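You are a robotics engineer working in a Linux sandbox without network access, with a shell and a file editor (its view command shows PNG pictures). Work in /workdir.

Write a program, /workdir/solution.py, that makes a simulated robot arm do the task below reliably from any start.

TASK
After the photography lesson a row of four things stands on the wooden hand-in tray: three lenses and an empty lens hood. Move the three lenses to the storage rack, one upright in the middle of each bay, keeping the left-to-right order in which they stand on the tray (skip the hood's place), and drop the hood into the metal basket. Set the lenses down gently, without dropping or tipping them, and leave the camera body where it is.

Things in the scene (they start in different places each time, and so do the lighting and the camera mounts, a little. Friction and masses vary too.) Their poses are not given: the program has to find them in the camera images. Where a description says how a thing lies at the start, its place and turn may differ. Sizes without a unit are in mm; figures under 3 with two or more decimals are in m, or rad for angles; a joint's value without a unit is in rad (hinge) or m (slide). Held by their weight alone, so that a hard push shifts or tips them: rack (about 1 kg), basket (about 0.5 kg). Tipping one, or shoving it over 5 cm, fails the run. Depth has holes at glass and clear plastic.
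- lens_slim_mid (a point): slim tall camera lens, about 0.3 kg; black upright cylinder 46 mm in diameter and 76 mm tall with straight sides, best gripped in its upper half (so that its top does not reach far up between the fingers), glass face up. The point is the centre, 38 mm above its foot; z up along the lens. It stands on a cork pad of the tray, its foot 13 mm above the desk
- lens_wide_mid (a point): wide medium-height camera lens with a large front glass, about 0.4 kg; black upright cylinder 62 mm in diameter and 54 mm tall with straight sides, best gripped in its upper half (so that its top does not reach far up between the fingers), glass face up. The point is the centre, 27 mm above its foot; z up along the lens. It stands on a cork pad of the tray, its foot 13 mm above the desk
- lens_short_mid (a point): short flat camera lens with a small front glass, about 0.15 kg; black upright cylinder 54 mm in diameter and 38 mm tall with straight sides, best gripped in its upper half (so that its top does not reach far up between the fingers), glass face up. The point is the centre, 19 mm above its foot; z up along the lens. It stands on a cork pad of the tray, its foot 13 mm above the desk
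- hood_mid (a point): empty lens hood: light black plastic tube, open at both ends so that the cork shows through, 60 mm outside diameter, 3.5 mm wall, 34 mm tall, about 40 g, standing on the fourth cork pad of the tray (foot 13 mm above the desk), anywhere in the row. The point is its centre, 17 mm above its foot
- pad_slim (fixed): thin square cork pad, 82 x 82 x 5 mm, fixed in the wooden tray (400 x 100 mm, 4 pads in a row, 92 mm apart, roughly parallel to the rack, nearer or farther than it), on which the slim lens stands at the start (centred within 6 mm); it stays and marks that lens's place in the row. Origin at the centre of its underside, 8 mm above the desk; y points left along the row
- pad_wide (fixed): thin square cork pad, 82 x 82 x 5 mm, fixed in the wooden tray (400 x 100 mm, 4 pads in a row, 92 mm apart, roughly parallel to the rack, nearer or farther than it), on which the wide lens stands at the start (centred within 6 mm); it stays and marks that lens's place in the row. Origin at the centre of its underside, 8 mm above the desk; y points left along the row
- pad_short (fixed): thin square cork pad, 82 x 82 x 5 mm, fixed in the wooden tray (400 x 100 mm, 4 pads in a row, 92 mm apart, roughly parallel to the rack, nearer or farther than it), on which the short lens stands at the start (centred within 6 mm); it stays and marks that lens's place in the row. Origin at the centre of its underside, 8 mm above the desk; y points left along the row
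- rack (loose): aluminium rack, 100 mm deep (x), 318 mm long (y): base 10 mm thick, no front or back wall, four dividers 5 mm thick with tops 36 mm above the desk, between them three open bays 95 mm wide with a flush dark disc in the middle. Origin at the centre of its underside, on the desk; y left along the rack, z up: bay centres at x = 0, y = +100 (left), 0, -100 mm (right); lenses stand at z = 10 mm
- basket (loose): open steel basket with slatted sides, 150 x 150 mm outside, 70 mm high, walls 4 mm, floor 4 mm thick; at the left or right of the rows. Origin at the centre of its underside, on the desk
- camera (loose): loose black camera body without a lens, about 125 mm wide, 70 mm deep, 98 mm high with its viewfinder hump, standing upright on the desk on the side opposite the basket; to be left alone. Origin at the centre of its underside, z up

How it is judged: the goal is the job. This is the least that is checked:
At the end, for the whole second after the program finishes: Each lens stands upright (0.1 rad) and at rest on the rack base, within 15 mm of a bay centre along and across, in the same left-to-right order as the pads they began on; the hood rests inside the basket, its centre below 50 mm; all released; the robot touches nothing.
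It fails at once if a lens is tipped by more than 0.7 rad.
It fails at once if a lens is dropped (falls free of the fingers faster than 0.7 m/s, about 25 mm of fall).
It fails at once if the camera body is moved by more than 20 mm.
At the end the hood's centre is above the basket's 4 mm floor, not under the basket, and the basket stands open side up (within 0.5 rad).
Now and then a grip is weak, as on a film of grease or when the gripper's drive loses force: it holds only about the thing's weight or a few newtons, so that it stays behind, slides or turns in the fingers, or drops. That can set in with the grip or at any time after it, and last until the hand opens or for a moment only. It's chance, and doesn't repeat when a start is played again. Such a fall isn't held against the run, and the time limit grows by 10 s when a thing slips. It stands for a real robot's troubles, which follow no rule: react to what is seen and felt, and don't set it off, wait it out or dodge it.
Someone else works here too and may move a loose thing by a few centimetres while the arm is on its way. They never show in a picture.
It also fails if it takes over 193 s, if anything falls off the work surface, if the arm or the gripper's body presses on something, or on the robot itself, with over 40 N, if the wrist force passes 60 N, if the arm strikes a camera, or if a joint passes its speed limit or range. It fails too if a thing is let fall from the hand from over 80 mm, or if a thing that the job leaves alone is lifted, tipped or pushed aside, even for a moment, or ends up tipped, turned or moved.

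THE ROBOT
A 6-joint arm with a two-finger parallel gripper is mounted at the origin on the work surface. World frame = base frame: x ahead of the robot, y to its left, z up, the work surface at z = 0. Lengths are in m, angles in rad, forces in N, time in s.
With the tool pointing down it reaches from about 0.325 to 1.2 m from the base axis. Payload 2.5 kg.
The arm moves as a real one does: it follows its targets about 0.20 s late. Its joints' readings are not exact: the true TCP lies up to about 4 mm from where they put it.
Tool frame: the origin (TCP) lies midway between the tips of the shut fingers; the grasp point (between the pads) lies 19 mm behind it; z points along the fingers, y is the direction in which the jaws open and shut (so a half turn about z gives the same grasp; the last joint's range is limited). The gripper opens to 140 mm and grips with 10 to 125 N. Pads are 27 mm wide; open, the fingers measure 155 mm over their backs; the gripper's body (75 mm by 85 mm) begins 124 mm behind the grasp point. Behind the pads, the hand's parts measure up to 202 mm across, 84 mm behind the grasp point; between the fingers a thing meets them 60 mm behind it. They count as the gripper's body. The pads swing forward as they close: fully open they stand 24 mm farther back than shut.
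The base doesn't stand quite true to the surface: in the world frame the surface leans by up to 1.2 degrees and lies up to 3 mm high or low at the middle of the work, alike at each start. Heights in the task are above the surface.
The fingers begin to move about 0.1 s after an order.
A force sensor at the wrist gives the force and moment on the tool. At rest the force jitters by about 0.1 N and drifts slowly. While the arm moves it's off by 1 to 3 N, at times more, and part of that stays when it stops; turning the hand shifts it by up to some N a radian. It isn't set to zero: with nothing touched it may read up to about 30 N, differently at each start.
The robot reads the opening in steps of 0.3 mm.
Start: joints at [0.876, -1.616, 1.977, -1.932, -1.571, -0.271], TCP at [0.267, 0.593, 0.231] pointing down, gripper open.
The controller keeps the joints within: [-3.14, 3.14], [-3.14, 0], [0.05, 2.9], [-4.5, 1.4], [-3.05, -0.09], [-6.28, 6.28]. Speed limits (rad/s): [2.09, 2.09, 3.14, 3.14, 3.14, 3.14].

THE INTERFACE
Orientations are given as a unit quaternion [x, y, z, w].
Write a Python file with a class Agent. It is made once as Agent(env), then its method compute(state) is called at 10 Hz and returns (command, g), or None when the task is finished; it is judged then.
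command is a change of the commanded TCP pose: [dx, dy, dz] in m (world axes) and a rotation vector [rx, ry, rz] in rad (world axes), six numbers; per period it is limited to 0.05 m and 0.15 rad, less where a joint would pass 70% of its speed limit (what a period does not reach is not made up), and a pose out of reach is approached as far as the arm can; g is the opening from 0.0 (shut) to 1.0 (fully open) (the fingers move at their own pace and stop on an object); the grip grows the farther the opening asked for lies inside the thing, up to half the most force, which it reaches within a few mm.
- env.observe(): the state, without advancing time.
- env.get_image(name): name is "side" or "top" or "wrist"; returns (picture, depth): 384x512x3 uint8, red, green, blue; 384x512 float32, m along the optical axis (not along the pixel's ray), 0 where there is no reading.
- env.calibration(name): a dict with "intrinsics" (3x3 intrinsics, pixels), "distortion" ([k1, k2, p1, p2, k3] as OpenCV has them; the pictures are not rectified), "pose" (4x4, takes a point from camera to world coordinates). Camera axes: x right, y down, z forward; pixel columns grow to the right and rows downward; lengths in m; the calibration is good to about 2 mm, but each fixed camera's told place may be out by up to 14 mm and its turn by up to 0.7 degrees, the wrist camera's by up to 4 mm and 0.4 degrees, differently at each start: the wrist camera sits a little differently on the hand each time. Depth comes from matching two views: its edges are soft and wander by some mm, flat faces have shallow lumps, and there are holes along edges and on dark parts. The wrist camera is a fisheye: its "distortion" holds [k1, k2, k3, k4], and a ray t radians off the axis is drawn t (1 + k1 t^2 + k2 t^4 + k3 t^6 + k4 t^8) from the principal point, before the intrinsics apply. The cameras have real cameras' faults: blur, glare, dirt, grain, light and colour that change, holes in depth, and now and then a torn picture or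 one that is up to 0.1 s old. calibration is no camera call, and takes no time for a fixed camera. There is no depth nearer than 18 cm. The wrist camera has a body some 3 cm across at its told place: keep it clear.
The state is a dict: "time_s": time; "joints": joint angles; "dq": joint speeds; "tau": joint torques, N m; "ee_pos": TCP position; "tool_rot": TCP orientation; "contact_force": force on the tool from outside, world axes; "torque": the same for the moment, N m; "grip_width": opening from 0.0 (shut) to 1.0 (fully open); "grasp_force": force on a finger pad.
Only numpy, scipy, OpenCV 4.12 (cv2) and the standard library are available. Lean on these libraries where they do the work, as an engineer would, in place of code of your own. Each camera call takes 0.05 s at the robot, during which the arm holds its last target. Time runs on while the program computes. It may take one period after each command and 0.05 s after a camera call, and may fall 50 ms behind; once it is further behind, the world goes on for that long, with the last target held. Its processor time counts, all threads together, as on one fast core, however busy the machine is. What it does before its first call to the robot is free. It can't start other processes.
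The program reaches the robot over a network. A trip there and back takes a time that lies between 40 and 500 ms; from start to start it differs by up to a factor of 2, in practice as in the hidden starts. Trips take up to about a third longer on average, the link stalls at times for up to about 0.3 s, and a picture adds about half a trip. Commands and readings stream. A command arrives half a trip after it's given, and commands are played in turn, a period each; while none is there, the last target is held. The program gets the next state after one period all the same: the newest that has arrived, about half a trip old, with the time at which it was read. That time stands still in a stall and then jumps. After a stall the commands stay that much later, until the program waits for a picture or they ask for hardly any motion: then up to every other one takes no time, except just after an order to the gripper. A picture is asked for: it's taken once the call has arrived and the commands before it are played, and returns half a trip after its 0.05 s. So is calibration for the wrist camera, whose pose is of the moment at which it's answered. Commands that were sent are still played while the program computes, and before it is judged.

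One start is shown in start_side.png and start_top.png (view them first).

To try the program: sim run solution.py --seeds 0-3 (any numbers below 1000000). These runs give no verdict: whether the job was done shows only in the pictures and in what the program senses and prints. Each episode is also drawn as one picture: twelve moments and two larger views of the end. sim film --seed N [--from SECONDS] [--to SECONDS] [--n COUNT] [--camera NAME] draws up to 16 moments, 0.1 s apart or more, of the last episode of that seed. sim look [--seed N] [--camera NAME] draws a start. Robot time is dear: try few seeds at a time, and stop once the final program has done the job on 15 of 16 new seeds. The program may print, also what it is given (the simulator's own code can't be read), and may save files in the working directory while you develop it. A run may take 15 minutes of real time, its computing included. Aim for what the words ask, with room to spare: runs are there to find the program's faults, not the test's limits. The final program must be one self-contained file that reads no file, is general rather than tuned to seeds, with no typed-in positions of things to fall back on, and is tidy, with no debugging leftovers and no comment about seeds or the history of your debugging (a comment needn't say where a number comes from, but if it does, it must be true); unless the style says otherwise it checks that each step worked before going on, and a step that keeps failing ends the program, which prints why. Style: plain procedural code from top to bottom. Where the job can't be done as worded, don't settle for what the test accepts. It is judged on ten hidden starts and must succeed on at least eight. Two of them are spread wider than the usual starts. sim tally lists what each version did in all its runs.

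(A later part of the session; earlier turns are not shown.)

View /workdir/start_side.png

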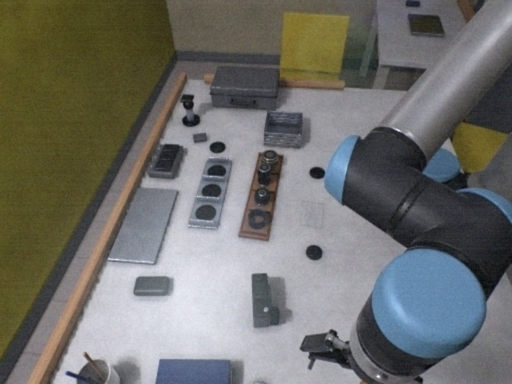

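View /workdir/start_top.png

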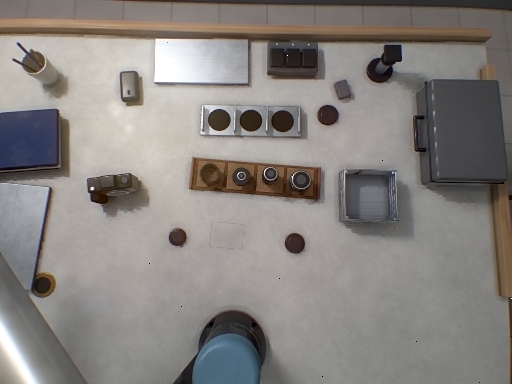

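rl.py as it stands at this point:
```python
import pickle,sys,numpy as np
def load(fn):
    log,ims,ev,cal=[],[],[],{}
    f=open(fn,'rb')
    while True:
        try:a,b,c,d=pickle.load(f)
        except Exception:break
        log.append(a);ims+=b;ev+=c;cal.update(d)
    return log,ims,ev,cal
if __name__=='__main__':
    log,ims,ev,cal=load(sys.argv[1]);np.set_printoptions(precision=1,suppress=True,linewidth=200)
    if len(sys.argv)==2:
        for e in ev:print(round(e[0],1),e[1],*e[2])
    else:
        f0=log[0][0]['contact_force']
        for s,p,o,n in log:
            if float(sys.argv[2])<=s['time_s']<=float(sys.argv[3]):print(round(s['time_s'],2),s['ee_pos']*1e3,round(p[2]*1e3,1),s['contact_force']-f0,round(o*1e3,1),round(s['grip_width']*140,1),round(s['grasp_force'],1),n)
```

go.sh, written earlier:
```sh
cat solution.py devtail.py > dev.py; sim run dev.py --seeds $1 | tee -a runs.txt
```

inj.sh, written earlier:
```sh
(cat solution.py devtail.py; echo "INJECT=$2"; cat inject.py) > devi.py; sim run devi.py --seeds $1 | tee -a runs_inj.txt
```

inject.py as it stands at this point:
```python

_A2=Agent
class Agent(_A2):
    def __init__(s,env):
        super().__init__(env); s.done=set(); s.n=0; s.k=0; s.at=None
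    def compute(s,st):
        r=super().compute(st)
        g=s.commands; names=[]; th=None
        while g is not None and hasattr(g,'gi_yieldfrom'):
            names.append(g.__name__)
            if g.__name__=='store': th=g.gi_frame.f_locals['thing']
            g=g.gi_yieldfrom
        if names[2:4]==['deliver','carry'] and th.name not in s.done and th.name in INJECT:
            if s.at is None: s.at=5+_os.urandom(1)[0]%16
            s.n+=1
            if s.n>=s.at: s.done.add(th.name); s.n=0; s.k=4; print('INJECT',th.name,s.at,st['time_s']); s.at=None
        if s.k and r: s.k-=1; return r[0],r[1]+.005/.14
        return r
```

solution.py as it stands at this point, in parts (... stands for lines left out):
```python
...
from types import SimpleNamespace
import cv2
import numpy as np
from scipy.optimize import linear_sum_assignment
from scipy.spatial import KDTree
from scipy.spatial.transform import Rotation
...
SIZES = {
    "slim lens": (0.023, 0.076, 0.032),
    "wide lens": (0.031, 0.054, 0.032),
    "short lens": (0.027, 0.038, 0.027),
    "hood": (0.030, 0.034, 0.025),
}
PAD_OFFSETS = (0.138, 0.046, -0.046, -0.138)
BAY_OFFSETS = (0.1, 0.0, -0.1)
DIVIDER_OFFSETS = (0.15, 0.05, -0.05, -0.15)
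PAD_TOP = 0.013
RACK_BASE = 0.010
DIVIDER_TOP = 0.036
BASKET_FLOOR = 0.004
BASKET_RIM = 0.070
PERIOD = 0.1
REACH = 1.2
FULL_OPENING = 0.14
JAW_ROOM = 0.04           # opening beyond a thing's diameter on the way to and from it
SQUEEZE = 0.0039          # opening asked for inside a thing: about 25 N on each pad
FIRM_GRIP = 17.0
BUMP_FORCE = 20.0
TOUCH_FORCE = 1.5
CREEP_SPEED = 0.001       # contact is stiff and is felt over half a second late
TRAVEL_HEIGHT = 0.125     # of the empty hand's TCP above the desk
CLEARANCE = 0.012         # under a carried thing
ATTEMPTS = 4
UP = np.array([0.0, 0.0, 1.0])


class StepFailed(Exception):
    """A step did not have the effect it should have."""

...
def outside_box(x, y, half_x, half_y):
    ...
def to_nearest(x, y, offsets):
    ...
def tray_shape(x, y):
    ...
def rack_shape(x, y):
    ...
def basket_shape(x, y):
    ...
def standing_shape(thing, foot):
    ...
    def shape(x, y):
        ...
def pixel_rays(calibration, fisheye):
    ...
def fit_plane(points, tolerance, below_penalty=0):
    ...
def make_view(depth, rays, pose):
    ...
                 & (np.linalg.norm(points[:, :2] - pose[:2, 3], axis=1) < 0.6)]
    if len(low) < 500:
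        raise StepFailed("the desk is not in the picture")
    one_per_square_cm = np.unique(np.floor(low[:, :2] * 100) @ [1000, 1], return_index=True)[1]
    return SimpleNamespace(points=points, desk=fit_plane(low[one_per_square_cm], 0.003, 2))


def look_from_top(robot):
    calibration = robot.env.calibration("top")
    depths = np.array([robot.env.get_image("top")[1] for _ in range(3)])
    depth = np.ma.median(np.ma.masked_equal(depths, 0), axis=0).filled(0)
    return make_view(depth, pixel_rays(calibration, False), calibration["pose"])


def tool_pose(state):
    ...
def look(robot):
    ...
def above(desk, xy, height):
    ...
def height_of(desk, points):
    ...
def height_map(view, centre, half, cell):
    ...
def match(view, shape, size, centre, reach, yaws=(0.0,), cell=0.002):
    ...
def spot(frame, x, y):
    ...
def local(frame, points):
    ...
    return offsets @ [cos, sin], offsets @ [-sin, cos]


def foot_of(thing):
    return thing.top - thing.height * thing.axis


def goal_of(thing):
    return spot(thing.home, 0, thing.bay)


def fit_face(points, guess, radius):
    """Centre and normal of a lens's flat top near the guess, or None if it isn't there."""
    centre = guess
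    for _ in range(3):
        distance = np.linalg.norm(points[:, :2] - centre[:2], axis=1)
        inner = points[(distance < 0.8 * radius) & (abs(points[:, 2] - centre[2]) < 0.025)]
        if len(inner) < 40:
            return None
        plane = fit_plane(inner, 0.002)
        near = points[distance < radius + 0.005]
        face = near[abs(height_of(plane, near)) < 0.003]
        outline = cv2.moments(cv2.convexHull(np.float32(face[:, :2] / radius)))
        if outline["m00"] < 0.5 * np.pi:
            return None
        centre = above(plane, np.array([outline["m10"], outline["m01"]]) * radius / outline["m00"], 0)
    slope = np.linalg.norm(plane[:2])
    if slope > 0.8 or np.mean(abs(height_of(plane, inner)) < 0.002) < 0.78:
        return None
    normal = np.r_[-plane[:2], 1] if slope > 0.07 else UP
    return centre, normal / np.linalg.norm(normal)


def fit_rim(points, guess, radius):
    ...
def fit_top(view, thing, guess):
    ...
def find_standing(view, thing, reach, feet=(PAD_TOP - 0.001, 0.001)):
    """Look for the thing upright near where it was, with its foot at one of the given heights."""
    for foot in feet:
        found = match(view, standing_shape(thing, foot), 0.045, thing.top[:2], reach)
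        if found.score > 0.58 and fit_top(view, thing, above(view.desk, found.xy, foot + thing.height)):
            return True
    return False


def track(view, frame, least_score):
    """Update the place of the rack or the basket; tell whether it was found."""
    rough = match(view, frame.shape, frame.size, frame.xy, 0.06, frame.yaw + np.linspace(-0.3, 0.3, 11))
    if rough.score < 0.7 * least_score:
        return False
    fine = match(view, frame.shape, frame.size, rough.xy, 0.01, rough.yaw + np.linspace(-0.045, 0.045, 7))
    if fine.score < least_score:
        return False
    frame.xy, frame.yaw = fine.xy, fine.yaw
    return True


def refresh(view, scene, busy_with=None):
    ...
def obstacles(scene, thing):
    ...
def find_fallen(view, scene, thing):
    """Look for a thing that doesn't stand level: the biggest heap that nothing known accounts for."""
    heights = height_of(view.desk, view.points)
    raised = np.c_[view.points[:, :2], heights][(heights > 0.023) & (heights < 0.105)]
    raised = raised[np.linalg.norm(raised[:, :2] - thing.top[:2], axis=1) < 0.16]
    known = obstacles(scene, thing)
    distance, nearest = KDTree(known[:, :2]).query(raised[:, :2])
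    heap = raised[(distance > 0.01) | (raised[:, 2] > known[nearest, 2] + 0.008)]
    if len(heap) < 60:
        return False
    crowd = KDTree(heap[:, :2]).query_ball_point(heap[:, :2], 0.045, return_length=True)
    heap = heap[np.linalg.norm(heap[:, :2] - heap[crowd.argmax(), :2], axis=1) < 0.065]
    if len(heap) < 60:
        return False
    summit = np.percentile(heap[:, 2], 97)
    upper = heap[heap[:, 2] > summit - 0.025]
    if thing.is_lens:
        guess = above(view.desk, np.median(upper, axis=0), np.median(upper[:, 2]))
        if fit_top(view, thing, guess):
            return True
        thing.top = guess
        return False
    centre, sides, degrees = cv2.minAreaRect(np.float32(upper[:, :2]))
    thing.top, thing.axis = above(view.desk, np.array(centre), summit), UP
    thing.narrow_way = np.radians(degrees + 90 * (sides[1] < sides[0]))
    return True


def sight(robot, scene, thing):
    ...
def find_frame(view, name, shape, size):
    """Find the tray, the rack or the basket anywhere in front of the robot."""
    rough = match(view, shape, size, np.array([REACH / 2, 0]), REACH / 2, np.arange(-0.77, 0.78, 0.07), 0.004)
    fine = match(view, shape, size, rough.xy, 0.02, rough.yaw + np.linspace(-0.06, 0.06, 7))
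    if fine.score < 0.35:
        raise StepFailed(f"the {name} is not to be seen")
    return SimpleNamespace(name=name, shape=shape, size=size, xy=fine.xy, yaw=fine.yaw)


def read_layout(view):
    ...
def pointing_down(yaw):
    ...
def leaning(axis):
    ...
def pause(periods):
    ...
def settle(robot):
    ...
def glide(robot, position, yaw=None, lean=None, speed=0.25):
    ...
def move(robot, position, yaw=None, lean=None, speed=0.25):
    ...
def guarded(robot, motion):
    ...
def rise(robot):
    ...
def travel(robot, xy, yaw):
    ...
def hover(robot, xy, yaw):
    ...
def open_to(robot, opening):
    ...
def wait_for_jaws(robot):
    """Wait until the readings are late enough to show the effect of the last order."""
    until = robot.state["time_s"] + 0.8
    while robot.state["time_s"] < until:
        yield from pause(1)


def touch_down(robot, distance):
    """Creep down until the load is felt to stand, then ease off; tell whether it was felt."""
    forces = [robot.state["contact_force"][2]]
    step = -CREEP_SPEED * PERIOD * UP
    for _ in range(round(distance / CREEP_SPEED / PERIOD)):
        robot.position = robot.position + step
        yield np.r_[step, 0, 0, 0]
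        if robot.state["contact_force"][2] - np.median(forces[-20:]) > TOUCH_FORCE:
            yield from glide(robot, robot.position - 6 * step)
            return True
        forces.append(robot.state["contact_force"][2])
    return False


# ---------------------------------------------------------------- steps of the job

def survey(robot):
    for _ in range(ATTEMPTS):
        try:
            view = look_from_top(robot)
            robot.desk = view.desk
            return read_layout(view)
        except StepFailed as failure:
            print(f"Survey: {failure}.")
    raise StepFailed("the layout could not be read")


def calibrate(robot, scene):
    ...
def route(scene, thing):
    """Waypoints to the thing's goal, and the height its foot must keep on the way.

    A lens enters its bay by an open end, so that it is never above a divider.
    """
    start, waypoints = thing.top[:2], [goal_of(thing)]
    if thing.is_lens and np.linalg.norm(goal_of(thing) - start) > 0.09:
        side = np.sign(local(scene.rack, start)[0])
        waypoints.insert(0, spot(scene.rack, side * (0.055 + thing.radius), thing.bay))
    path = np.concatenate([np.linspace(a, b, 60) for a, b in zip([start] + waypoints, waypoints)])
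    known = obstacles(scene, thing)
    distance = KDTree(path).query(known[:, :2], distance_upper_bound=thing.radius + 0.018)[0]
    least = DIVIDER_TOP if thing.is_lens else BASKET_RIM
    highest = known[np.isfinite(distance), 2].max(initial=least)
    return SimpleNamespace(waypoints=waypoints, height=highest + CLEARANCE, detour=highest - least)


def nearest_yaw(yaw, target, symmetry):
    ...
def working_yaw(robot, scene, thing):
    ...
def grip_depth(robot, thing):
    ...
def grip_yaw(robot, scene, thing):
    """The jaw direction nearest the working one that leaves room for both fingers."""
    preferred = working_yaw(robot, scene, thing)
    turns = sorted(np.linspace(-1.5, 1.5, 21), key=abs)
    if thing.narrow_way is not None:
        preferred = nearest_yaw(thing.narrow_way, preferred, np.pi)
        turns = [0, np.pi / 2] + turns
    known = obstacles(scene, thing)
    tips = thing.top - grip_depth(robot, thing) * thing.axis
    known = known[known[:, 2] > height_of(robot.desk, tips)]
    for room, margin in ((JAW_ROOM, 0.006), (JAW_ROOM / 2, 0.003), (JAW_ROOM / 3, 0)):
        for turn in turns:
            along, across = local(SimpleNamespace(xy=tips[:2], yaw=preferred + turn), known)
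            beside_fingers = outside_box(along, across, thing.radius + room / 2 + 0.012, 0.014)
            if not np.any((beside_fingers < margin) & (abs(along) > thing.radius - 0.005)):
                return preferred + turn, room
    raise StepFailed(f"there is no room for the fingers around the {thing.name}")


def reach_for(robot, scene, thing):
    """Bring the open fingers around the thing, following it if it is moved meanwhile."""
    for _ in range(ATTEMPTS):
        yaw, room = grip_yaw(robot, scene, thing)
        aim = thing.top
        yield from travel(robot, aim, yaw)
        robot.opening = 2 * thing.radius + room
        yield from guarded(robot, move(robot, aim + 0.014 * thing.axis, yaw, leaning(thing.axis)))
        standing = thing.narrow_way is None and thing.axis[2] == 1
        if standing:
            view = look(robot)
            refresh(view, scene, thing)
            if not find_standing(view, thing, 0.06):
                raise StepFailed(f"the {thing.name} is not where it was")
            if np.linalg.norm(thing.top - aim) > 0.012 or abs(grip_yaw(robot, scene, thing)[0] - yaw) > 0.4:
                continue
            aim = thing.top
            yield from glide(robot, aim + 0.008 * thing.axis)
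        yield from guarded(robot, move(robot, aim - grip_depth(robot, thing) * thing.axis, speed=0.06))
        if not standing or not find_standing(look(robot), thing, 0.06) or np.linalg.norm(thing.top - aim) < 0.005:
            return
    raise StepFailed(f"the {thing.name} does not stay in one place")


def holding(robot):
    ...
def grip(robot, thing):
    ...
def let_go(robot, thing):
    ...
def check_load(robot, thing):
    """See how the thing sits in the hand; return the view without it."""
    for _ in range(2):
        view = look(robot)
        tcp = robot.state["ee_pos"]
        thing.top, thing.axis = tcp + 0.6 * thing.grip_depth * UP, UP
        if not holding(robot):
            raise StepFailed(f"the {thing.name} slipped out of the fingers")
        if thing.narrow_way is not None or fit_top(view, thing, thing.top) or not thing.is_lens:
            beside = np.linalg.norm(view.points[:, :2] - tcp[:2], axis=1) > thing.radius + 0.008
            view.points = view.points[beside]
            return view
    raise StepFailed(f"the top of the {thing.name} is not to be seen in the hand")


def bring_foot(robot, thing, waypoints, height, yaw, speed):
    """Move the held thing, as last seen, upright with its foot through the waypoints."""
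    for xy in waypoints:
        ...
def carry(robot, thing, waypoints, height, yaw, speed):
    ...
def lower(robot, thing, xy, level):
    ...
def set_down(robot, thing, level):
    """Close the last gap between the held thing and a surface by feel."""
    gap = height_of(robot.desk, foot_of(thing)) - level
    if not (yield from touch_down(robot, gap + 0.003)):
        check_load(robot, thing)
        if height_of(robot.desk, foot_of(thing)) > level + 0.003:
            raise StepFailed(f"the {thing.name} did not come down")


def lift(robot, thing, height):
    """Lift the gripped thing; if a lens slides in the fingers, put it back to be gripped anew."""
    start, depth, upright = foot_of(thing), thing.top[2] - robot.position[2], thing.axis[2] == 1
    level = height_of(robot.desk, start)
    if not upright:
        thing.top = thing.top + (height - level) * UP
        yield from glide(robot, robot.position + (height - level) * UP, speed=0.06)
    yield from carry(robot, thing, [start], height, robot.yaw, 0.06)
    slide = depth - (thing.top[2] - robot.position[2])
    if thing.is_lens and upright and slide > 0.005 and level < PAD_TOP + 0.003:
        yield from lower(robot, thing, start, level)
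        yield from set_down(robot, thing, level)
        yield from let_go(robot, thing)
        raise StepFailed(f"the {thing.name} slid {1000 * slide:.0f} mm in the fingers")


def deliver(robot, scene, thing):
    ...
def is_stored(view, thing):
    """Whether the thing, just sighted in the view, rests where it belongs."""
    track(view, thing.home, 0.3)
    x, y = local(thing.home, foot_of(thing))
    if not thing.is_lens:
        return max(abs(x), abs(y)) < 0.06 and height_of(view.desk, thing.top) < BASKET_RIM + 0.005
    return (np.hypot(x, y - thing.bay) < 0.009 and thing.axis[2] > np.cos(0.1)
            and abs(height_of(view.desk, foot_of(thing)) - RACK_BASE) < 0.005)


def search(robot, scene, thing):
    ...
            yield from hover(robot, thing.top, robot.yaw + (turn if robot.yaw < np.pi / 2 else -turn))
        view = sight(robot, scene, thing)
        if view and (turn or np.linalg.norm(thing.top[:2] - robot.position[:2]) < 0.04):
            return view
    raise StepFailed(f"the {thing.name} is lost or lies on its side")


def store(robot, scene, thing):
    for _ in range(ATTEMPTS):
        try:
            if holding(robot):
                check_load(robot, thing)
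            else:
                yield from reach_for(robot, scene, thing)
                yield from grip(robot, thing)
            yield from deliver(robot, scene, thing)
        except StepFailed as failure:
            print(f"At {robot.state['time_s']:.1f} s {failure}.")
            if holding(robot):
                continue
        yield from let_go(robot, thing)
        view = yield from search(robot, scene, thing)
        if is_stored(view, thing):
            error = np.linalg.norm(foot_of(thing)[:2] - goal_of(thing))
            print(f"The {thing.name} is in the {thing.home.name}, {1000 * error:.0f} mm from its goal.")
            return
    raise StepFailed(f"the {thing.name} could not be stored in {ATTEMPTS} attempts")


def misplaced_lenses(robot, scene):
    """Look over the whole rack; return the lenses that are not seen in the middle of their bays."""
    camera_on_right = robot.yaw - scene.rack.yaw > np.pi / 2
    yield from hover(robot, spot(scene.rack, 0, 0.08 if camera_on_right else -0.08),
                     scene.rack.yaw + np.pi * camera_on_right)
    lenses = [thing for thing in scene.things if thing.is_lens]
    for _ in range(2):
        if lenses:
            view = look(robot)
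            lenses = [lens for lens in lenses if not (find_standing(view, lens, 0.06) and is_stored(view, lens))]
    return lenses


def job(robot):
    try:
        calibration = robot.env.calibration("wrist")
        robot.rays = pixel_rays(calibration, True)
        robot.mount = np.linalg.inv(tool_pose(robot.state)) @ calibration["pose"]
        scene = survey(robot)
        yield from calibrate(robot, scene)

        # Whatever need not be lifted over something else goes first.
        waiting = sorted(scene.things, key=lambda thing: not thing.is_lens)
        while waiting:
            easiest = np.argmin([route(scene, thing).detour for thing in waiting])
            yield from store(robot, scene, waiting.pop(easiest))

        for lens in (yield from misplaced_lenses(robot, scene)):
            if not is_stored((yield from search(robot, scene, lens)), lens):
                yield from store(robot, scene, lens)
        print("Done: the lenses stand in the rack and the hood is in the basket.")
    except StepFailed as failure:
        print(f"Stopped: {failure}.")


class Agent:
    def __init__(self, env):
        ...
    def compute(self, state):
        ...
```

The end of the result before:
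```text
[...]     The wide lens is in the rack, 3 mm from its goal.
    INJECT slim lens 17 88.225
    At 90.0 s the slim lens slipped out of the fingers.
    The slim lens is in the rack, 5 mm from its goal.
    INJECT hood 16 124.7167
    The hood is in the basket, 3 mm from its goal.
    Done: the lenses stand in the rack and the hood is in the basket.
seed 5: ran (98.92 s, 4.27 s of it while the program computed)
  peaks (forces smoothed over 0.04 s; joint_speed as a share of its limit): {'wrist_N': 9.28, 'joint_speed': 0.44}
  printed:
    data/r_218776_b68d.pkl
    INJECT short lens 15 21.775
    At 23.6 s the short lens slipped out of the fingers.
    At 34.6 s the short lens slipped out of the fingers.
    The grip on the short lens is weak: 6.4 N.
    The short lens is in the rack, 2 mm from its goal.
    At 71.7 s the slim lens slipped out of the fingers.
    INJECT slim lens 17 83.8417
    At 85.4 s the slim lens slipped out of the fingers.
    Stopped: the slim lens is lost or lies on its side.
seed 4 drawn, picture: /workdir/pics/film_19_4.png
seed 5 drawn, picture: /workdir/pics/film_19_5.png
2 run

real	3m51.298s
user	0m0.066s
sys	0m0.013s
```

```bash
cd /workdir; python3 rl.py data/r_218776_b68d.pkl; python3 rl.py data/r_218776_0c2b.pkl; sim film --seed 5 --from 84 --to 88 --n 12 --camera wrist; python3 rl.py data/r_218776_0c2b.pkl 124.5 127
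```

View /workdir/pics/film_19_5.png

```text
6.5 find_standing short lens True [671.1, 231.1, 48.6] [0.0, 0.0, 1.0] foot 13.2
11.7 find_standing short lens True [671.1, 225.9, 48.6] [0.0, 0.0, 1.0] foot 13.1
11.7 find_standing short lens True [671.1, 228.5, 48.6] [0.0, 0.0, 1.0] foot 13.1
11.7 find_standing hood True [666.3, 139.9, 43.2] [0.0, 0.0, 1.0] foot 11.4
11.7 find_standing wide lens True [667.3, 43.4, 65.9] [0.0, 0.0, 1.0] foot 13.7
11.7 find_standing slim lens True [661.4, -49.5, 87.8] [0.0, 0.0, 1.0] foot 13.2
14.2 find_standing short lens True [670.9, 227.8, 48.3] [0.0, 0.0, 1.0] foot 13.0
16.7 find_standing short lens True [671.0, 228.4, 48.0] [0.0, 0.0, 1.0] foot 13.0
20.4 check_load short lens [1.8, -1.3, 26.3] [0.0, 0.0, 1.0] foot 47.1 F 25.2 50.9
25.4 find_standing short lens True [513.0, 244.5, 49.2] [0.0, 0.0, 1.0] foot 10.3
25.4 track rack True 0.77 [494.9, 144.0] -0.09
28.3 find_standing short lens True [513.6, 244.7, 48.6] [0.0, 0.0, 1.0] foot 10.3
31.0 find_standing short lens True [513.4, 245.1, 48.2] [0.0, 0.0, 1.0] foot 10.2
36.4 find_standing short lens True [515.2, 243.5, 49.0] [0.0, 0.0, 1.0] foot 10.4
36.4 track rack True 0.76 [494.9, 144.0] -0.105
39.2 find_standing short lens True [515.6, 244.3, 48.6] [0.0, 0.0, 1.0] foot 10.3
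41.8 find_standing short lens True [515.1, 244.4, 48.2] [0.0, 0.0, 1.0] foot 10.3
47.6 check_load short lens [1.9, -1.8, 26.1] [0.0, 0.0, 1.0] foot 47.0 F 33.3 50.6
49.4 check_load short lens [1.5, -1.9, 26.1] [0.0, 0.0, 1.0] foot 47.8 F 33.3 50.6
49.4 track rack True 0.64 [494.9, 144.0] -0.09
51.9 check_load short lens [2.0, -1.8, 26.2] [0.0, 0.0, 1.0] foot 13.4 F 33.3 50.6
51.9 track rack True 0.63 [494.9, 144.0] -0.09
59.7 find_standing short lens True [502.6, 245.6, 49.2] [0.0, 0.0, 1.0] foot 10.3
59.7 track rack True 0.79 [494.9, 144.0] -0.09
65.7 find_standing slim lens True [661.8, -53.5, 86.9] [0.0, 0.0, 1.0] foot 13.9
68.5 find_standing slim lens True [662.5, -53.1, 86.5] [0.0, 0.0, 1.0] foot 13.9
73.6 find_standing slim lens True [662.7, -53.3, 87.2] [0.0, 0.0, 1.0] foot 14.0
73.6 track rack True 0.72 [496.9, 140.0] -0.09
76.0 find_standing slim lens True [662.8, -53.6, 86.9] [0.0, 0.0, 1.0] foot 13.9
78.6 find_standing slim lens True [662.4, -53.1, 86.5] [0.0, 0.0, 1.0] foot 13.9
82.3 check_load slim lens [-0.9, 2.3, 31.4] [0.0, 0.0, 1.0] foot 47.1 F 26.3 43.1
87.4 find_standing slim lens False [490.0, 39.8, 93.0] [0.0, 0.0, 1.0] foot 16.1
88.2 find_standing slim lens False [490.0, 39.8, 93.0] [0.0, 0.0, 1.0] foot 15.9
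88.2 find_fallen slim lens False [453.4, 46.7, 53.4] [0.0, 0.0, 1.0] None
90.4 find_standing slim lens False [453.4, 46.7, 53.4] [0.0, 0.0, 1.0] foot -24.5
91.2 find_standing slim lens False [453.4, 46.7, 53.4] [0.0, 0.0, 1.0] foot -24.6
91.2 find_fallen slim lens False [453.3, 46.9, 53.5] [0.0, 0.0, 1.0] None
96.3 find_standing slim lens False [453.3, 46.9, 53.5] [0.0, 0.0, 1.0] foot -24.3
97.3 find_standing slim lens False [453.3, 46.9, 53.5] [0.0, 0.0, 1.0] foot -24.4
97.3 find_fallen slim lens False [451.5, 39.2, 53.9] [0.0, 0.0, 1.0] None
7.0 find_standing short lens True [471.2, 4.4, 50.2] [0.0, 0.0, 1.0] foot 13.2
12.2 find_standing short lens True [472.5, 3.7, 50.5] [0.0, 0.0, 1.0] foot 13.5
12.2 find_standing hood True [482.4, 99.4, 43.4] [0.0, 0.0, 1.0] foot 10.8
12.2 find_standing short lens True [471.8, 4.0, 50.5] [0.0, 0.0, 1.0] foot 13.5
12.2 find_standing wide lens True [470.5, -84.9, 67.1] [0.0, 0.0, 1.0] foot 13.8
12.2 find_standing slim lens True [463.4, -172.9, 89.4] [0.0, 0.0, 1.0] foot 13.7
14.8 find_standing short lens True [472.7, 4.2, 50.0] [0.0, 0.0, 1.0] foot 13.3
17.3 find_standing short lens True [472.6, 3.8, 49.8] [0.0, 0.0, 1.0] foot 13.4
21.0 check_load short lens [2.0, -2.0, 26.5] [0.0, 0.0, 1.0] foot 47.4 F 26.0 51.2
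27.3 find_standing short lens True [569.5, 51.1, 34.7] [0.0, 0.0, 1.0] foot 0.3
29.5 find_standing short lens True [569.6, 51.8, 35.2] [0.0, 0.0, 1.0] foot 0.4
29.5 track rack True 0.73 [655.2, -56.2] -0.055
32.3 find_standing short lens True [569.7, 51.0, 34.9] [0.0, 0.0, 1.0] foot 0.5
34.9 find_standing short lens True [569.1, 51.1, 34.7] [0.0, 0.0, 1.0] foot 0.6
38.8 check_load short lens [2.0, -1.7, 26.5] [0.0, 0.0, 1.0] foot 47.3 F 26.0 51.2
41.5 check_load short lens [2.0, -1.6, 26.4] [0.0, 0.0, 1.0] foot 48.4 F 26.0 51.2
41.5 track rack True 0.63 [653.2, -54.2] -0.055
44.2 check_load short lens [3.4, -1.6, 26.4] [0.0, 0.0, 1.0] foot 13.3 F 26.0 51.2
44.2 track rack True 0.61 [655.2, -54.2] -0.07
51.2 find_standing short lens True [657.3, 47.3, 43.4] [0.0, 0.0, 1.0] foot 10.4
51.2 track rack True 0.76 [655.2, -56.2] -0.055
55.3 find_standing wide lens True [469.3, -85.5, 66.8] [0.0, 0.0, 1.0] foot 14.3
58.0 find_standing wide lens True [469.0, -85.7, 66.6] [0.0, 0.0, 1.0] foot 14.3
61.7 check_load wide lens [1.8, -2.6, 31.3] [0.0, 0.0, 1.0] foot 47.1 F 28.1 59.0
65.0 check_load wide lens [2.1, -2.4, 31.4] [0.0, 0.0, 1.0] foot 48.9 F 28.1 59.0
65.0 track rack True 0.43 [653.2, -56.2] -0.055
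67.6 check_load wide lens [1.6, -2.3, 31.3] [0.0, 0.0, 1.0] foot 13.1 F 28.1 59.0
67.6 track rack True 0.44 [651.2, -56.2] -0.04
74.2 find_standing wide lens True [652.1, -53.7, 60.1] [0.0, 0.0, 1.0] foot 11.1
74.2 track rack True 0.64 [653.2, -56.2] -0.055
80.1 find_standing slim lens True [460.7, -174.1, 88.9] [0.0, 0.0, 1.0] foot 14.3
82.8 find_standing slim lens True [461.0, -174.0, 88.6] [0.0, 0.0, 1.0] foot 14.1
86.6 check_load slim lens [-2.0, 2.3, 31.3] [0.0, 0.0, 1.0] foot 47.1 F 27.1 43.1
91.8 find_standing slim lens True [611.2, -155.7, 82.8] [0.0, 0.0, 1.0] foot 11.4
91.8 track rack True 0.66 [653.2, -56.2] -0.055
94.7 find_standing slim lens True [611.1, -155.8, 82.4] [0.0, 0.0, 1.0] foot 11.0
97.3 find_standing slim lens True [611.3, -155.9, 82.4] [0.0, 0.0, 1.0] foot 11.1
101.2 check_load slim lens [-2.4, 2.0, 31.6] [0.0, 0.0, 1.0] foot 47.2 F 27.1 43.1
103.2 check_load slim lens [-2.3, 2.2, 31.6] [0.0, 0.0, 1.0] foot 47.9 F 27.1 43.1
103.2 track rack True 0.6 [653.2, -56.2] -0.055
105.9 check_load slim lens [-2.2, 2.2, 31.6] [0.0, 0.0, 1.0] foot 13.3 F 27.1 43.1
105.9 track rack True 0.61 [653.2, -56.2] -0.055
112.3 find_standing slim lens True [650.0, -158.6, 81.9] [0.0, 0.0, 1.0] foot 11.4
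112.3 track rack True 0.73 [653.2, -56.2] -0.07
116.5 find_standing hood True [484.4, 95.4, 44.6] [0.0, 0.0, 1.0] foot 12.2
118.9 find_standing hood True [482.4, 95.4, 44.7] [0.0, 0.0, 1.0] foot 12.4
123.2 check_load hood [0.0, 0.0, 24.6] [0.0, 0.0, 1.0] foot 81.1 F 54.2 58.1
126.6 check_load hood [0.0, 0.0, 24.6] [0.0, 0.0, 1.0] foot 81.5 F 54.2 58.1
126.6 track basket True 0.42 [487.2, 403.8] -0.155
130.0 check_load hood [0.0, 0.0, 22.0] [0.0, 0.0, 1.0] foot 14.7 F 6.5 58.1
133.3 find_standing hood True [487.2, 401.8, 35.7] [0.0, 0.0, 1.0] foot 2.7
133.3 track basket True 0.67 [485.2, 403.8] -0.17
137.4 find_standing short lens True [654.1, 46.7, 42.2] [0.0, 0.0, 1.0] foot 9.9
137.4 track rack True 0.73 [653.2, -56.2] -0.055
137.4 find_standing wide lens True [649.8, -54.6, 59.6] [0.0, 0.0, 1.0] foot 11.1
137.4 track rack True 0.73 [653.2, -56.2] -0.055
137.4 find_standing slim lens True [649.7, -158.6, 81.9] [0.0, 0.0, 1.0] foot 11.2
137.4 track rack True 0.73 [653.2, -56.2] -0.055
picture: /workdir/pics/part_0_5.png
124.61 [488.9 206.6  89.3] 89.4 [-0.3  0.3 -2.4] 56.1 58.1 54.2 store/deliver/carry
124.72 [489.8 230.8  89.4] 89.4 [ 0.3 -0.8 -0.2] 56.1 58.1 54.2 store/deliver/carry
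124.82 [490.6 253.5  89.4] 89.4 [ 1.2 -0.2 -1.1] 56.1 58.1 54.2 store/deliver/carry
124.92 [491.4 276.2  89.5] 89.5 [-0.2 -0.2 -0.6] 56.1 58.1 54.2 store/deliver/carry
125.01 [492.1 296.5  89.5] 89.5 [-0.6  0.   0.5] 56.1 58.1 54.2 store/deliver/carry
125.11 [492.8 317.7  89.5] 89.5 [-1.   0.8  0.1] 56.1 58.1 54.2 store/deliver/carry
125.2 [493.4 335.5  89.6] 89.5 [-0.2  0.1 -0.4] 56.1 58.1 54.2 store/deliver/carry
125.32 [493.8 353.1  89.5] 89.5 [ 0.7  0.7 -0.6] 56.1 61.0 2.7 store/deliver/carry
125.42 [494.2 367.5  89.5] 89.5 [ 0.3  0.2 -0.2] 56.1 61.0 2.4 store/deliver/carry
125.5 [494.5 378.5  89.5] 89.5 [ 0.4 -0.1 -0.5] 56.1 61.0 2.4 store/deliver/carry
125.59 [494.8 388.5  89.5] 89.5 [-0.4  0.3 -0.8] 56.1 61.0 2.4 store/deliver/carry
125.69 [495.  396.3  89.5] 89.5 [ 0.5  0.1 -1.1] 56.1 58.1 52.3 store/deliver/carry
125.82 [495.1 401.4  89.5] 89.5 [ 0.6  0.3 -0.3] 56.1 58.1 54.2 store/deliver/carry
125.91 [495.1 402.8  89.4] 89.5 [ 0.5  0.2 -0.5] 56.1 58.1 54.2 store/deliver/carry
126.01 [495.1 403.4  89.4] 89.0 [ 0.3 -0.2 -0.6] 56.1 58.1 54.2 store/deliver/lower/carry
126.73 [495.1 403.7  89.4] 87.5 [ 0.5 -0.2 -0.5] 56.1 58.1 54.2 store/deliver/lower/carry
126.81 [495.1 403.7  89.4] 85.2 [ 0.5 -0.3 -0.5] 56.1 58.1 54.2 store/deliver/lower/carry
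126.91 [495.2 403.7  89.4] 82.1 [ 0.5 -0.5 -0.5] 56.1 58.1 54.2 store/deliver/lower/carry
126.96 [495.2 403.7  89.4] 78.4 [ 0.5 -0.1 -0.5] 56.1 58.1 54.2 store/deliver/lower/carry
```

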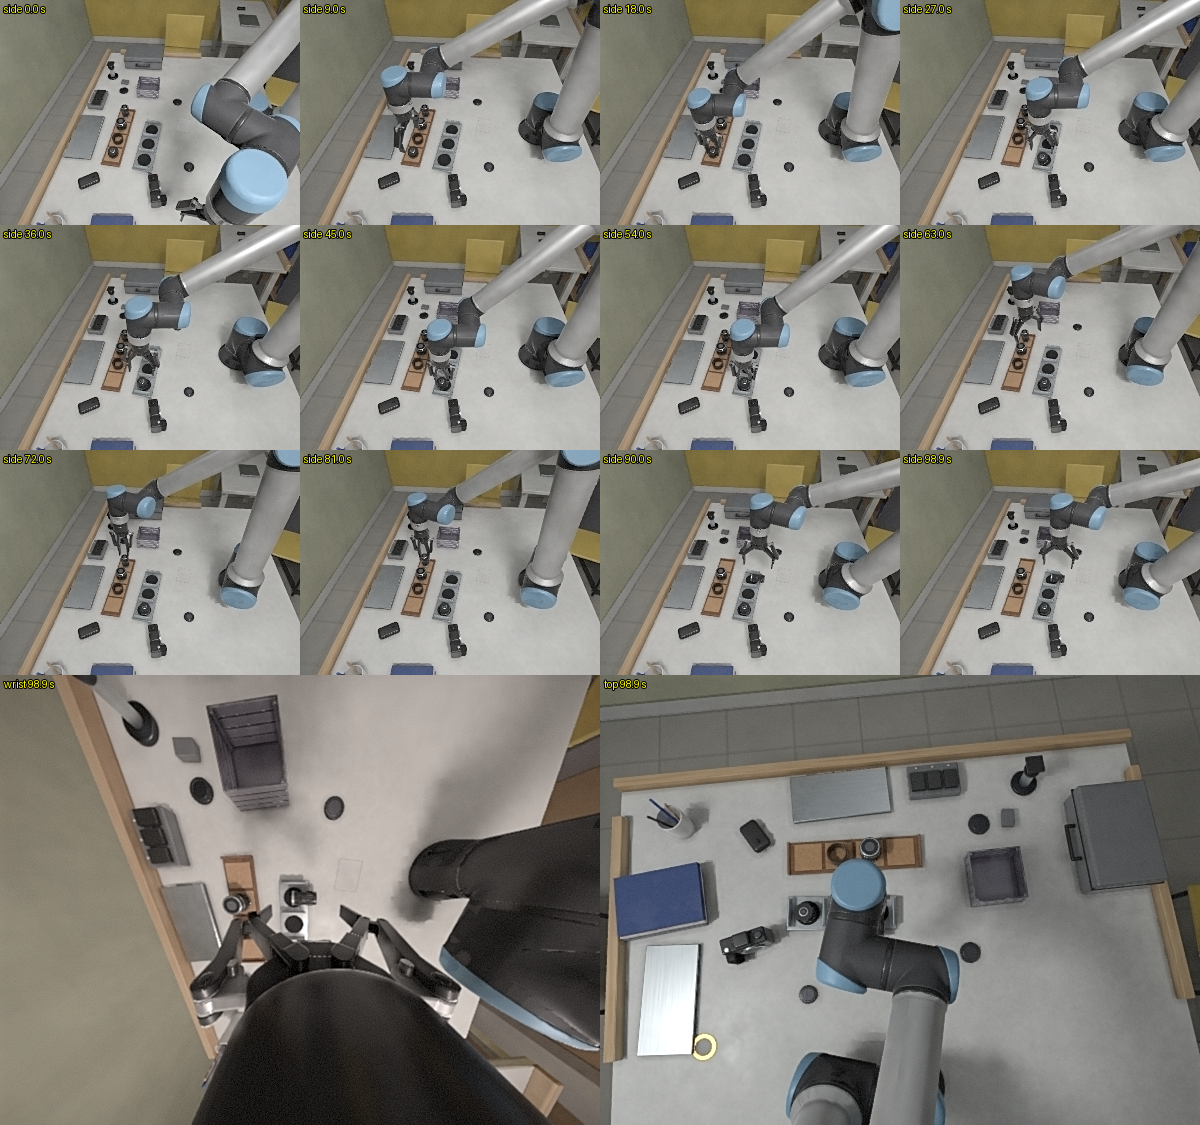

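```bash
cd /workdir; python3 - <<'E'
s=open('solution.py').read()
s=s.replace('''or not thing.is_lens:
            beside = np.linalg.norm(view.points[:, :2] - tcp[:2], axis=1) > thing.radius + 0.008
            view.points = view.points[beside]
            return view
    raise StepFailed(f"the top of the {thing.name} is not to be seen in the hand")
''','''or not thing.is_lens:
            break
    else:
        raise StepFailed(f"the top of the {thing.name} is not to be seen in the hand")
    # The fingers blur the outline, so a small offset from the TCP is not real.
    if np.linalg.norm(thing.top[:2] - tcp[:2]) < 0.0045 and is_upright(thing):
        thing.top[:2] = tcp[:2]
    view.points = view.points[np.linalg.norm(view.points[:, :2] - tcp[:2], axis=1) > thing.radius + 0.008]
    return view
''')
s=s.replace("thing.axis[2] == 1","is_upright(thing)")
s=s.replace("def goal_of(","def is_upright(thing):\n    return thing.axis[2] > np.cos(0.06)\n\n\ndef goal_of(").replace("thing.axis[2] > np.cos(0.1)","is_upright(thing)")
s=s.replace("ATTEMPTS = 4","ATTEMPTS = 5")
open('solution.py','w').write(s)
s=open('inject.py').read()
s=s.replace("if s.n>=s.at:","if (abs(local(th.home,s.robot.position)[0])<.068 and s.n>8 if th.is_lens else s.n>=s.at):").replace(".005/.14",".009/.14")
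open('inject.py','w').write(s)
E
time bash inj.sh 6-7 "['wide lens','hood']" | tee last.txt;  for f in $(grep -o 'data/r_.*pkl' last.txt); do python3 rl.py $f | grep -E 'wide|hood'; done
```

```text
seed 6: ran (136.44 s, 5.15 s of it while the program computed)
  peaks (forces smoothed over 0.04 s; joint_speed as a share of its limit): {'wrist_N': 15.32, 'joint_speed': 0.44}
  printed:
    data/r_219031_6c10.pkl
    The slim lens is in the rack, 0 mm from its goal.
    INJECT wide lens 19 42.3583
    At 44.1 s the wide lens slipped out of the fingers.
    The wide lens is in the rack, 1 mm from its goal.
    The short lens is in the rack, 2 mm from its goal.
    INJECT hood 5 103.2167
    At 104.8 s the hood slipped out of the fingers.
    The hood is in the basket, 4 mm from its goal.
    Done: the lenses stand in the rack and the hood is in the basket.
seed 7: ran (127.22 s, 4.3 s of it while the program computed)
  peaks (forces smoothed over 0.04 s; joint_speed as a share of its limit): {'wrist_N': 9.97, 'joint_speed': 0.43}
  printed:
    data/r_219031_5308.pkl
    INJECT wide lens 16 23.1583
    At 25.1 s the wide lens slipped out of the fingers.
    The wide lens is in the rack, 0 mm from its goal.
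    The slim lens is in the rack, 2 mm from its goal.
    The short lens is in the rack, 2 mm from its goal.
    INJECT hood 20 116.675
    At 118.5 s the hood slipped out of the fingers.
    The hood is in the basket, 25 mm from its goal.
    Done: the lenses stand in the rack and the hood is in the basket.
seed 6 drawn, picture: /workdir/pics/film_21_6.png
seed 7 drawn, picture: /workdir/pics/film_21_7.png
2 run
11.0 find_standing wide lens True [482.8, -19.3, 73.4] [0.0, 0.0, 1.0] foot 13.9
11.0 find_standing hood True [483.1, -114.0, 50.9] [0.0, 0.0, 1.0] foot 11.2
34.9 find_standing wide lens True [482.2, -20.8, 72.9] [0.0, 0.0, 1.0] foot 14.1
37.4 find_standing wide lens True [481.7, -20.4, 72.6] [0.0, 0.0, 1.0] foot 14.1
41.0 check_load wide lens [0.0, 0.0, 31.4] [0.0, 0.0, 1.0] foot 47.1 F 25.6 59.0
47.0 find_standing wide lens True [596.9, -26.2, 61.8] [-0.17, 0.02, 0.99] foot 6.5
49.3 find_standing wide lens True [596.6, -26.6, 62.3] [-0.15, 0.01, 0.99] foot 6.5
57.1 check_load wide lens [0.0, 0.0, 30.9] [0.0, 0.0, 1.0] foot 47.0 F 25.4 59.0
59.3 check_load wide lens [0.0, 0.0, 30.9] [0.0, 0.0, 1.0] foot 48.2 F 25.4 59.0
61.8 check_load wide lens [0.0, 0.0, 30.8] [0.0, 0.0, 1.0] foot 13.4 F 25.4 59.0
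67.2 find_standing wide lens True [681.6, -29.4, 65.7] [0.0, 0.0, 1.0] foot 10.9
96.1 find_standing hood True [481.1, -116.0, 50.7] [0.0, 0.0, 1.0] foot 12.2
98.6 find_standing hood True [481.1, -116.0, 50.7] [0.0, 0.0, 1.0] foot 12.5
102.8 check_load hood [0.0, 0.0, 24.5] [0.0, 0.0, 1.0] foot 80.9 F 47.6 57.8
108.6 find_standing hood True [457.2, -80.4, 51.5] [0.0, 0.0, 1.0] foot 11.6
110.7 find_standing hood True [457.2, -82.4, 51.0] [0.0, 0.0, 1.0] foot 11.4
113.3 find_standing hood True [457.2, -80.4, 51.2] [0.0, 0.0, 1.0] foot 12.1
115.5 find_standing hood True [457.2, -80.4, 51.4] [0.0, 0.0, 1.0] foot 12.5
119.7 check_load hood [0.0, 0.0, 24.2] [0.0, 0.0, 1.0] foot 80.5 F 46.7 57.8
124.5 check_load hood [0.0, 0.0, 24.4] [0.0, 0.0, 1.0] foot 80.6 F 46.7 57.8
127.6 check_load hood [0.0, 0.0, 24.3] [0.0, 0.0, 1.0] foot 17.4 F 46.7 57.8
130.7 find_standing hood True [354.9, 436.4, 44.9] [0.0, 0.0, 1.0] foot 2.6
134.6 find_standing wide lens True [681.6, -31.4, 65.4] [0.0, 0.0, 1.0] foot 10.8
7.4 find_standing wide lens True [668.8, 150.2, 67.9] [0.0, 0.0, 1.0] foot 14.0
12.5 find_standing wide lens True [673.3, 150.7, 67.8] [0.0, 0.0, 1.0] foot 14.0
12.5 find_standing wide lens True [671.0, 150.4, 67.8] [0.0, 0.0, 1.0] foot 13.9
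12.5 find_standing hood True [668.3, 57.9, 45.2] [0.0, 0.0, 1.0] foot 11.3
15.2 find_standing wide lens True [671.3, 151.1, 67.4] [0.0, 0.0, 1.0] foot 13.8
17.9 find_standing wide lens True [670.8, 151.0, 67.2] [0.0, 0.0, 1.0] foot 13.9
21.9 check_load wide lens [0.0, 0.0, 31.4] [0.0, 0.0, 1.0] foot 47.0 F 26.3 59.0
28.4 find_standing wide lens True [555.0, 123.8, 62.5] [0.2, 0.0, 0.98] foot 6.9
31.1 find_standing wide lens True [556.6, 123.9, 61.9] [0.2, 0.01, 0.98] foot 6.6
39.4 check_load wide lens [0.0, 0.0, 30.6] [0.0, 0.0, 1.0] foot 46.5 F 26.0 59.0
42.0 check_load wide lens [0.0, 0.0, 30.5] [0.0, 0.0, 1.0] foot 47.6 F 26.0 59.0
44.7 check_load wide lens [0.0, 0.0, 30.6] [0.0, 0.0, 1.0] foot 13.5 F 26.0 59.0
51.8 find_standing wide lens True [473.9, 118.5, 68.9] [0.0, 0.0, 1.0] foot 11.0
107.5 find_standing hood True [668.3, 55.9, 45.4] [0.0, 0.0, 1.0] foot 12.2
110.2 find_standing hood True [668.3, 55.9, 45.3] [0.0, 0.0, 1.0] foot 12.2
114.8 check_load hood [0.0, 0.0, 24.3] [0.0, 0.0, 1.0] foot 81.0 F 50.3 57.8
120.4 find_standing hood False [492.5, 394.7, 92.7] [0.0, 0.0, 1.0] foot 54.7
121.3 find_standing hood False [492.5, 394.7, 92.7] [0.0, 0.0, 1.0] foot 54.9
121.3 find_fallen hood True [512.2, 388.4, 67.1] [0.0, 0.0, 1.0] 1.3392938585048155
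125.3 find_standing wide lens True [472.7, 114.5, 67.6] [0.0, 0.0, 1.0] foot 10.7

real	3m28.527s
user	0m0.054s
sys	0m0.008s
```

```bash
cd /workdir; python3 - <<'E'
s=open('solution.py').read()
def rep(a,b):
    global s
    assert a in s,a
    s=s.replace(a,b)
rep("detour=highest - least","climb=highest - least");rep(".detour for",".climb for")
rep('''        found = match(view, standing_shape(thing, foot), 0.045, thing.top[:2], reach)
        if found.score > 0.58 and fit_top(view, thing, above(view.desk, found.xy, foot + thing.height)):
''','''        found = match(view, standing_shape(thing, foot), 0.045, thing.top[:2], reach)
        guess = above(view.desk, found.xy, foot + thing.height)
        if found.score > 0.58 and fit_top(view, thing, guess):
''')
rep('''    rough = match(view, frame.shape, frame.size, frame.xy, 0.06, frame.yaw + np.linspace(-0.3, 0.3, 11))
''','''    shape, size = frame.shape, frame.size
    rough = match(view, shape, size, frame.xy, 0.06, frame.yaw + np.linspace(-0.3, 0.3, 11))
''')
rep("match(view, frame.shape, frame.size, rough.xy","match(view, shape, size, rough.xy")
rep('''    rough = match(view, shape, size, np.array([REACH / 2, 0]), REACH / 2, np.arange(-0.77, 0.78, 0.07), 0.004)
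''','''    yaws = np.linspace(-0.77, 0.77, 23)
    rough = match(view, shape, size, np.array([REACH / 2, 0]), REACH / 2, yaws, cell=0.004)
''')
rep('''        if not standing or not find_standing(look(robot), thing, 0.06) or np.linalg.norm(thing.top - aim) < 0.005:
            return
''','''        if standing:
            find_standing(look(robot), thing, 0.06)
        if np.linalg.norm(thing.top - aim) < 0.005:
            return
''')
rep('''            if np.linalg.norm(thing.top - aim) > 0.012 or abs(grip_yaw(robot, scene, thing)[0] - yaw) > 0.4:
''','''            moved = np.linalg.norm(thing.top - aim) > 0.012
            if moved or abs(grip_yaw(robot, scene, thing)[0] - yaw) > 0.4:
''')
rep('''        yield from guarded(robot, move(robot, aim - grip_depth(robot, thing) * thing.axis, speed=0.06))
''','''        tips = aim - grip_depth(robot, thing) * thing.axis
        yield from guarded(robot, move(robot, tips, speed=0.06))
''')
rep('''[lens for lens in lenses if not (find_standing''','''[lens for lens in lenses
                      if not (find_standing''')
rep('''    view.points = view.points[np.linalg.norm(view.points[:, :2] - tcp[:2], axis=1) > thing.radius + 0.008]
''','''    distance = np.linalg.norm(view.points[:, :2] - tcp[:2], axis=1)
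    view.points = view.points[distance > thing.radius + 0.008]
''')
rep('''    """Look for a thing that doesn't stand level: the biggest heap that nothing known accounts for."""''','''    """Look for a thing that doesn't stand level: the biggest heap that nothing known accounts for.

    A lens counts as found only if its top faces up. The hood may lie in any way; its narrow_way
    is then set to the direction in which it is narrowest.
    """''')
rep('''    """The jaw direction nearest the working one that leaves room for both fingers."""''','''    """The jaw direction nearest the working one that suits both fingers, and the jaw room there."""''')
rep('''def store(robot, scene, thing):
''','''def store(robot, scene, thing):
    """Pick the thing up, put it away and check the result, starting over after a mishap."""
''')
rep('''def survey(robot):
''','''def survey(robot):
    """Read the layout with the top camera."""
''')
rep('''def look_from_top(robot):
''','''def look_from_top(robot):
    """A top view from the median of three depth pictures."""
''')
rep('''        centre = above(plane, np.array([outline["m10"], outline["m01"]]) * radius / outline["m00"], 0)
''','''        middle = np.array([outline["m10"], outline["m01"]]) * radius / outline["m00"]
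        centre = above(plane, middle, 0)
''')
open('solution.py','w').write(s)
E
python3 -m pyflakes solution.py 2>&1 | head; awk 'length>103' solution.py; wc -l solution.py; time bash go.sh 100-103 | grep -v drawn
```

```text
    duration = max(np.hypot(distance / speed, np.linalg.norm(change[3:]) / 0.95), 3 * np.sqrt(distance), 0.2)
            print(f"The {thing.name} is in the {thing.home.name}, {1000 * error:.0f} mm from its goal.")
858 solution.py
seed 100: ran (118.6 s, 4.0 s of it while the program computed)
  peaks (forces smoothed over 0.04 s; joint_speed as a share of its limit): {'wrist_N': 12.63, 'joint_speed': 0.43}
  printed:
    data/r_219344_794f.pkl
    The short lens is in the rack, 1 mm from its goal.
    The slim lens is in the rack, 1 mm from its goal.
    The wide lens is in the rack, 0 mm from its goal.
    The hood is in the basket, 8 mm from its goal.
    Done: the lenses stand in the rack and the hood is in the basket.
seed 101: ran (115.48 s, 4.17 s of it while the program computed)
  peaks (forces smoothed over 0.04 s; joint_speed as a share of its limit): {'wrist_N': 10.58, 'joint_speed': 0.44}
  printed:
    data/r_219345_b673.pkl
    The wide lens is in the rack, 2 mm from its goal.
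    The short lens is in the rack, 0 mm from its goal.
    The slim lens is in the rack, 0 mm from its goal.
    The hood is in the basket, 8 mm from its goal.
    Done: the lenses stand in the rack and the hood is in the basket.
seed 102: ran (116.22 s, 4.32 s of it while the program computed)
  peaks (forces smoothed over 0.04 s; joint_speed as a share of its limit): {'wrist_N': 15.53, 'joint_speed': 0.44}; upsets: ['rack was moved 26 mm at 16.3 s']
  printed:
    data/r_219345_3118.pkl
    The slim lens is in the rack, 2 mm from its goal.
    The wide lens is in the rack, 1 mm from its goal.
    The short lens is in the rack, 3 mm from its goal.
    The hood is in the basket, 3 mm from its goal.
    Done: the lenses stand in the rack and the hood is in the basket.
seed 103: ran (103.65 s, 3.95 s of it while the program computed)
  peaks (forces smoothed over 0.04 s; joint_speed as a share of its limit): {'wrist_N': 11.44, 'joint_speed': 0.44}; upsets: ['rack was moved 18 mm at 7.0 s']
  printed:
    data/r_219344_5b3d.pkl
    The slim lens is in the rack, 2 mm from its goal.
    The wide lens is in the rack, 0 mm from its goal.
    The short lens is in the rack, 1 mm from its goal.
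    The hood is in the basket, 0 mm from its goal.
    Done: the lenses stand in the rack and the hood is in the basket.
4 run

real	1m50.022s
user	0m0.051s
sys	0m0.007s
```

```bash
cd /workdir; cat > margins.py <<'E'
import sys,numpy as np
from rl import load
for fn in sys.argv[1:]:
    log,ims,ev,cal=load(fn)
    tr=[(e[2][2],e[2][0],e[2][1]) for e in ev if e[1]=='track']
    F=np.array([s['contact_force'] for s,*_ in log]);F-=F[0];i=abs(F[:,2]).argmax()
    hl=[e[2][4] for e in ev if e[1]=='check_load' and e[2][0]!='hood']
    miss=[(round(e[0]),e[2][0]) for e in ev if e[1]=='find_standing' and not e[2][1]]
    td=[];n=0
    for l in log:
        if 'touch_down' in l[3]:n+=1
        elif n:td.append(n);n=0
    print(fn[-8:],'min track',sorted(tr)[:2],'Fz',F[i].round(1),log[i][3][6:],'maxfoot',max(hl),'touch',td,miss)
E
python3 margins.py data/r_2193*.pkl
cat > ends.py <<'E'
import sys,glob,os,cv2,numpy as np
T=[]
for s in sys.argv[1:]:
    f=max(glob.glob(f'pics/film_*_{s}.png'),key=os.path.getmtime);im=cv2.imread(f)[675:]
    t=np.hstack([im[:300,130:470],im[40:340,640:1170]]);cv2.putText(t,s,(5,290),0,.8,(0,0,255),2);T.append(t)
cv2.imwrite('m.png',np.vstack([np.hstack(T[i:i+2]) for i in range(0,len(T),2)]))
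E
python3 ends.py 100 101 102 103
```

View /workdir/m.png

```text
5b3d.pkl min track [(0.43, 'basket', True), (0.43, 'rack', True)] Fz [-4.7  1.7 14.7] grip/wait_for_jaws/pause maxfoot 47.4 touch [33, 30, 40] []
794f.pkl min track [(0.43, 'basket', True), (0.44, 'rack', True)] Fz [-6.8  0.5 17.5] grip/wait_for_jaws/pause maxfoot 48.9 touch [44, 38, 34] []
3118.pkl min track [(0.41, 'basket', True), (0.42, 'rack', True)] Fz [-5.7  1.3 17.1] grip/wait_for_jaws/pause maxfoot 49.0 touch [31, 32, 36] []
b673.pkl min track [(0.43, 'rack', True), (0.44, 'basket', True)] Fz [-3.5 -0.6 11.2] grip/wait_for_jaws/pause maxfoot 47.3 touch [28, 34, 25] []
```

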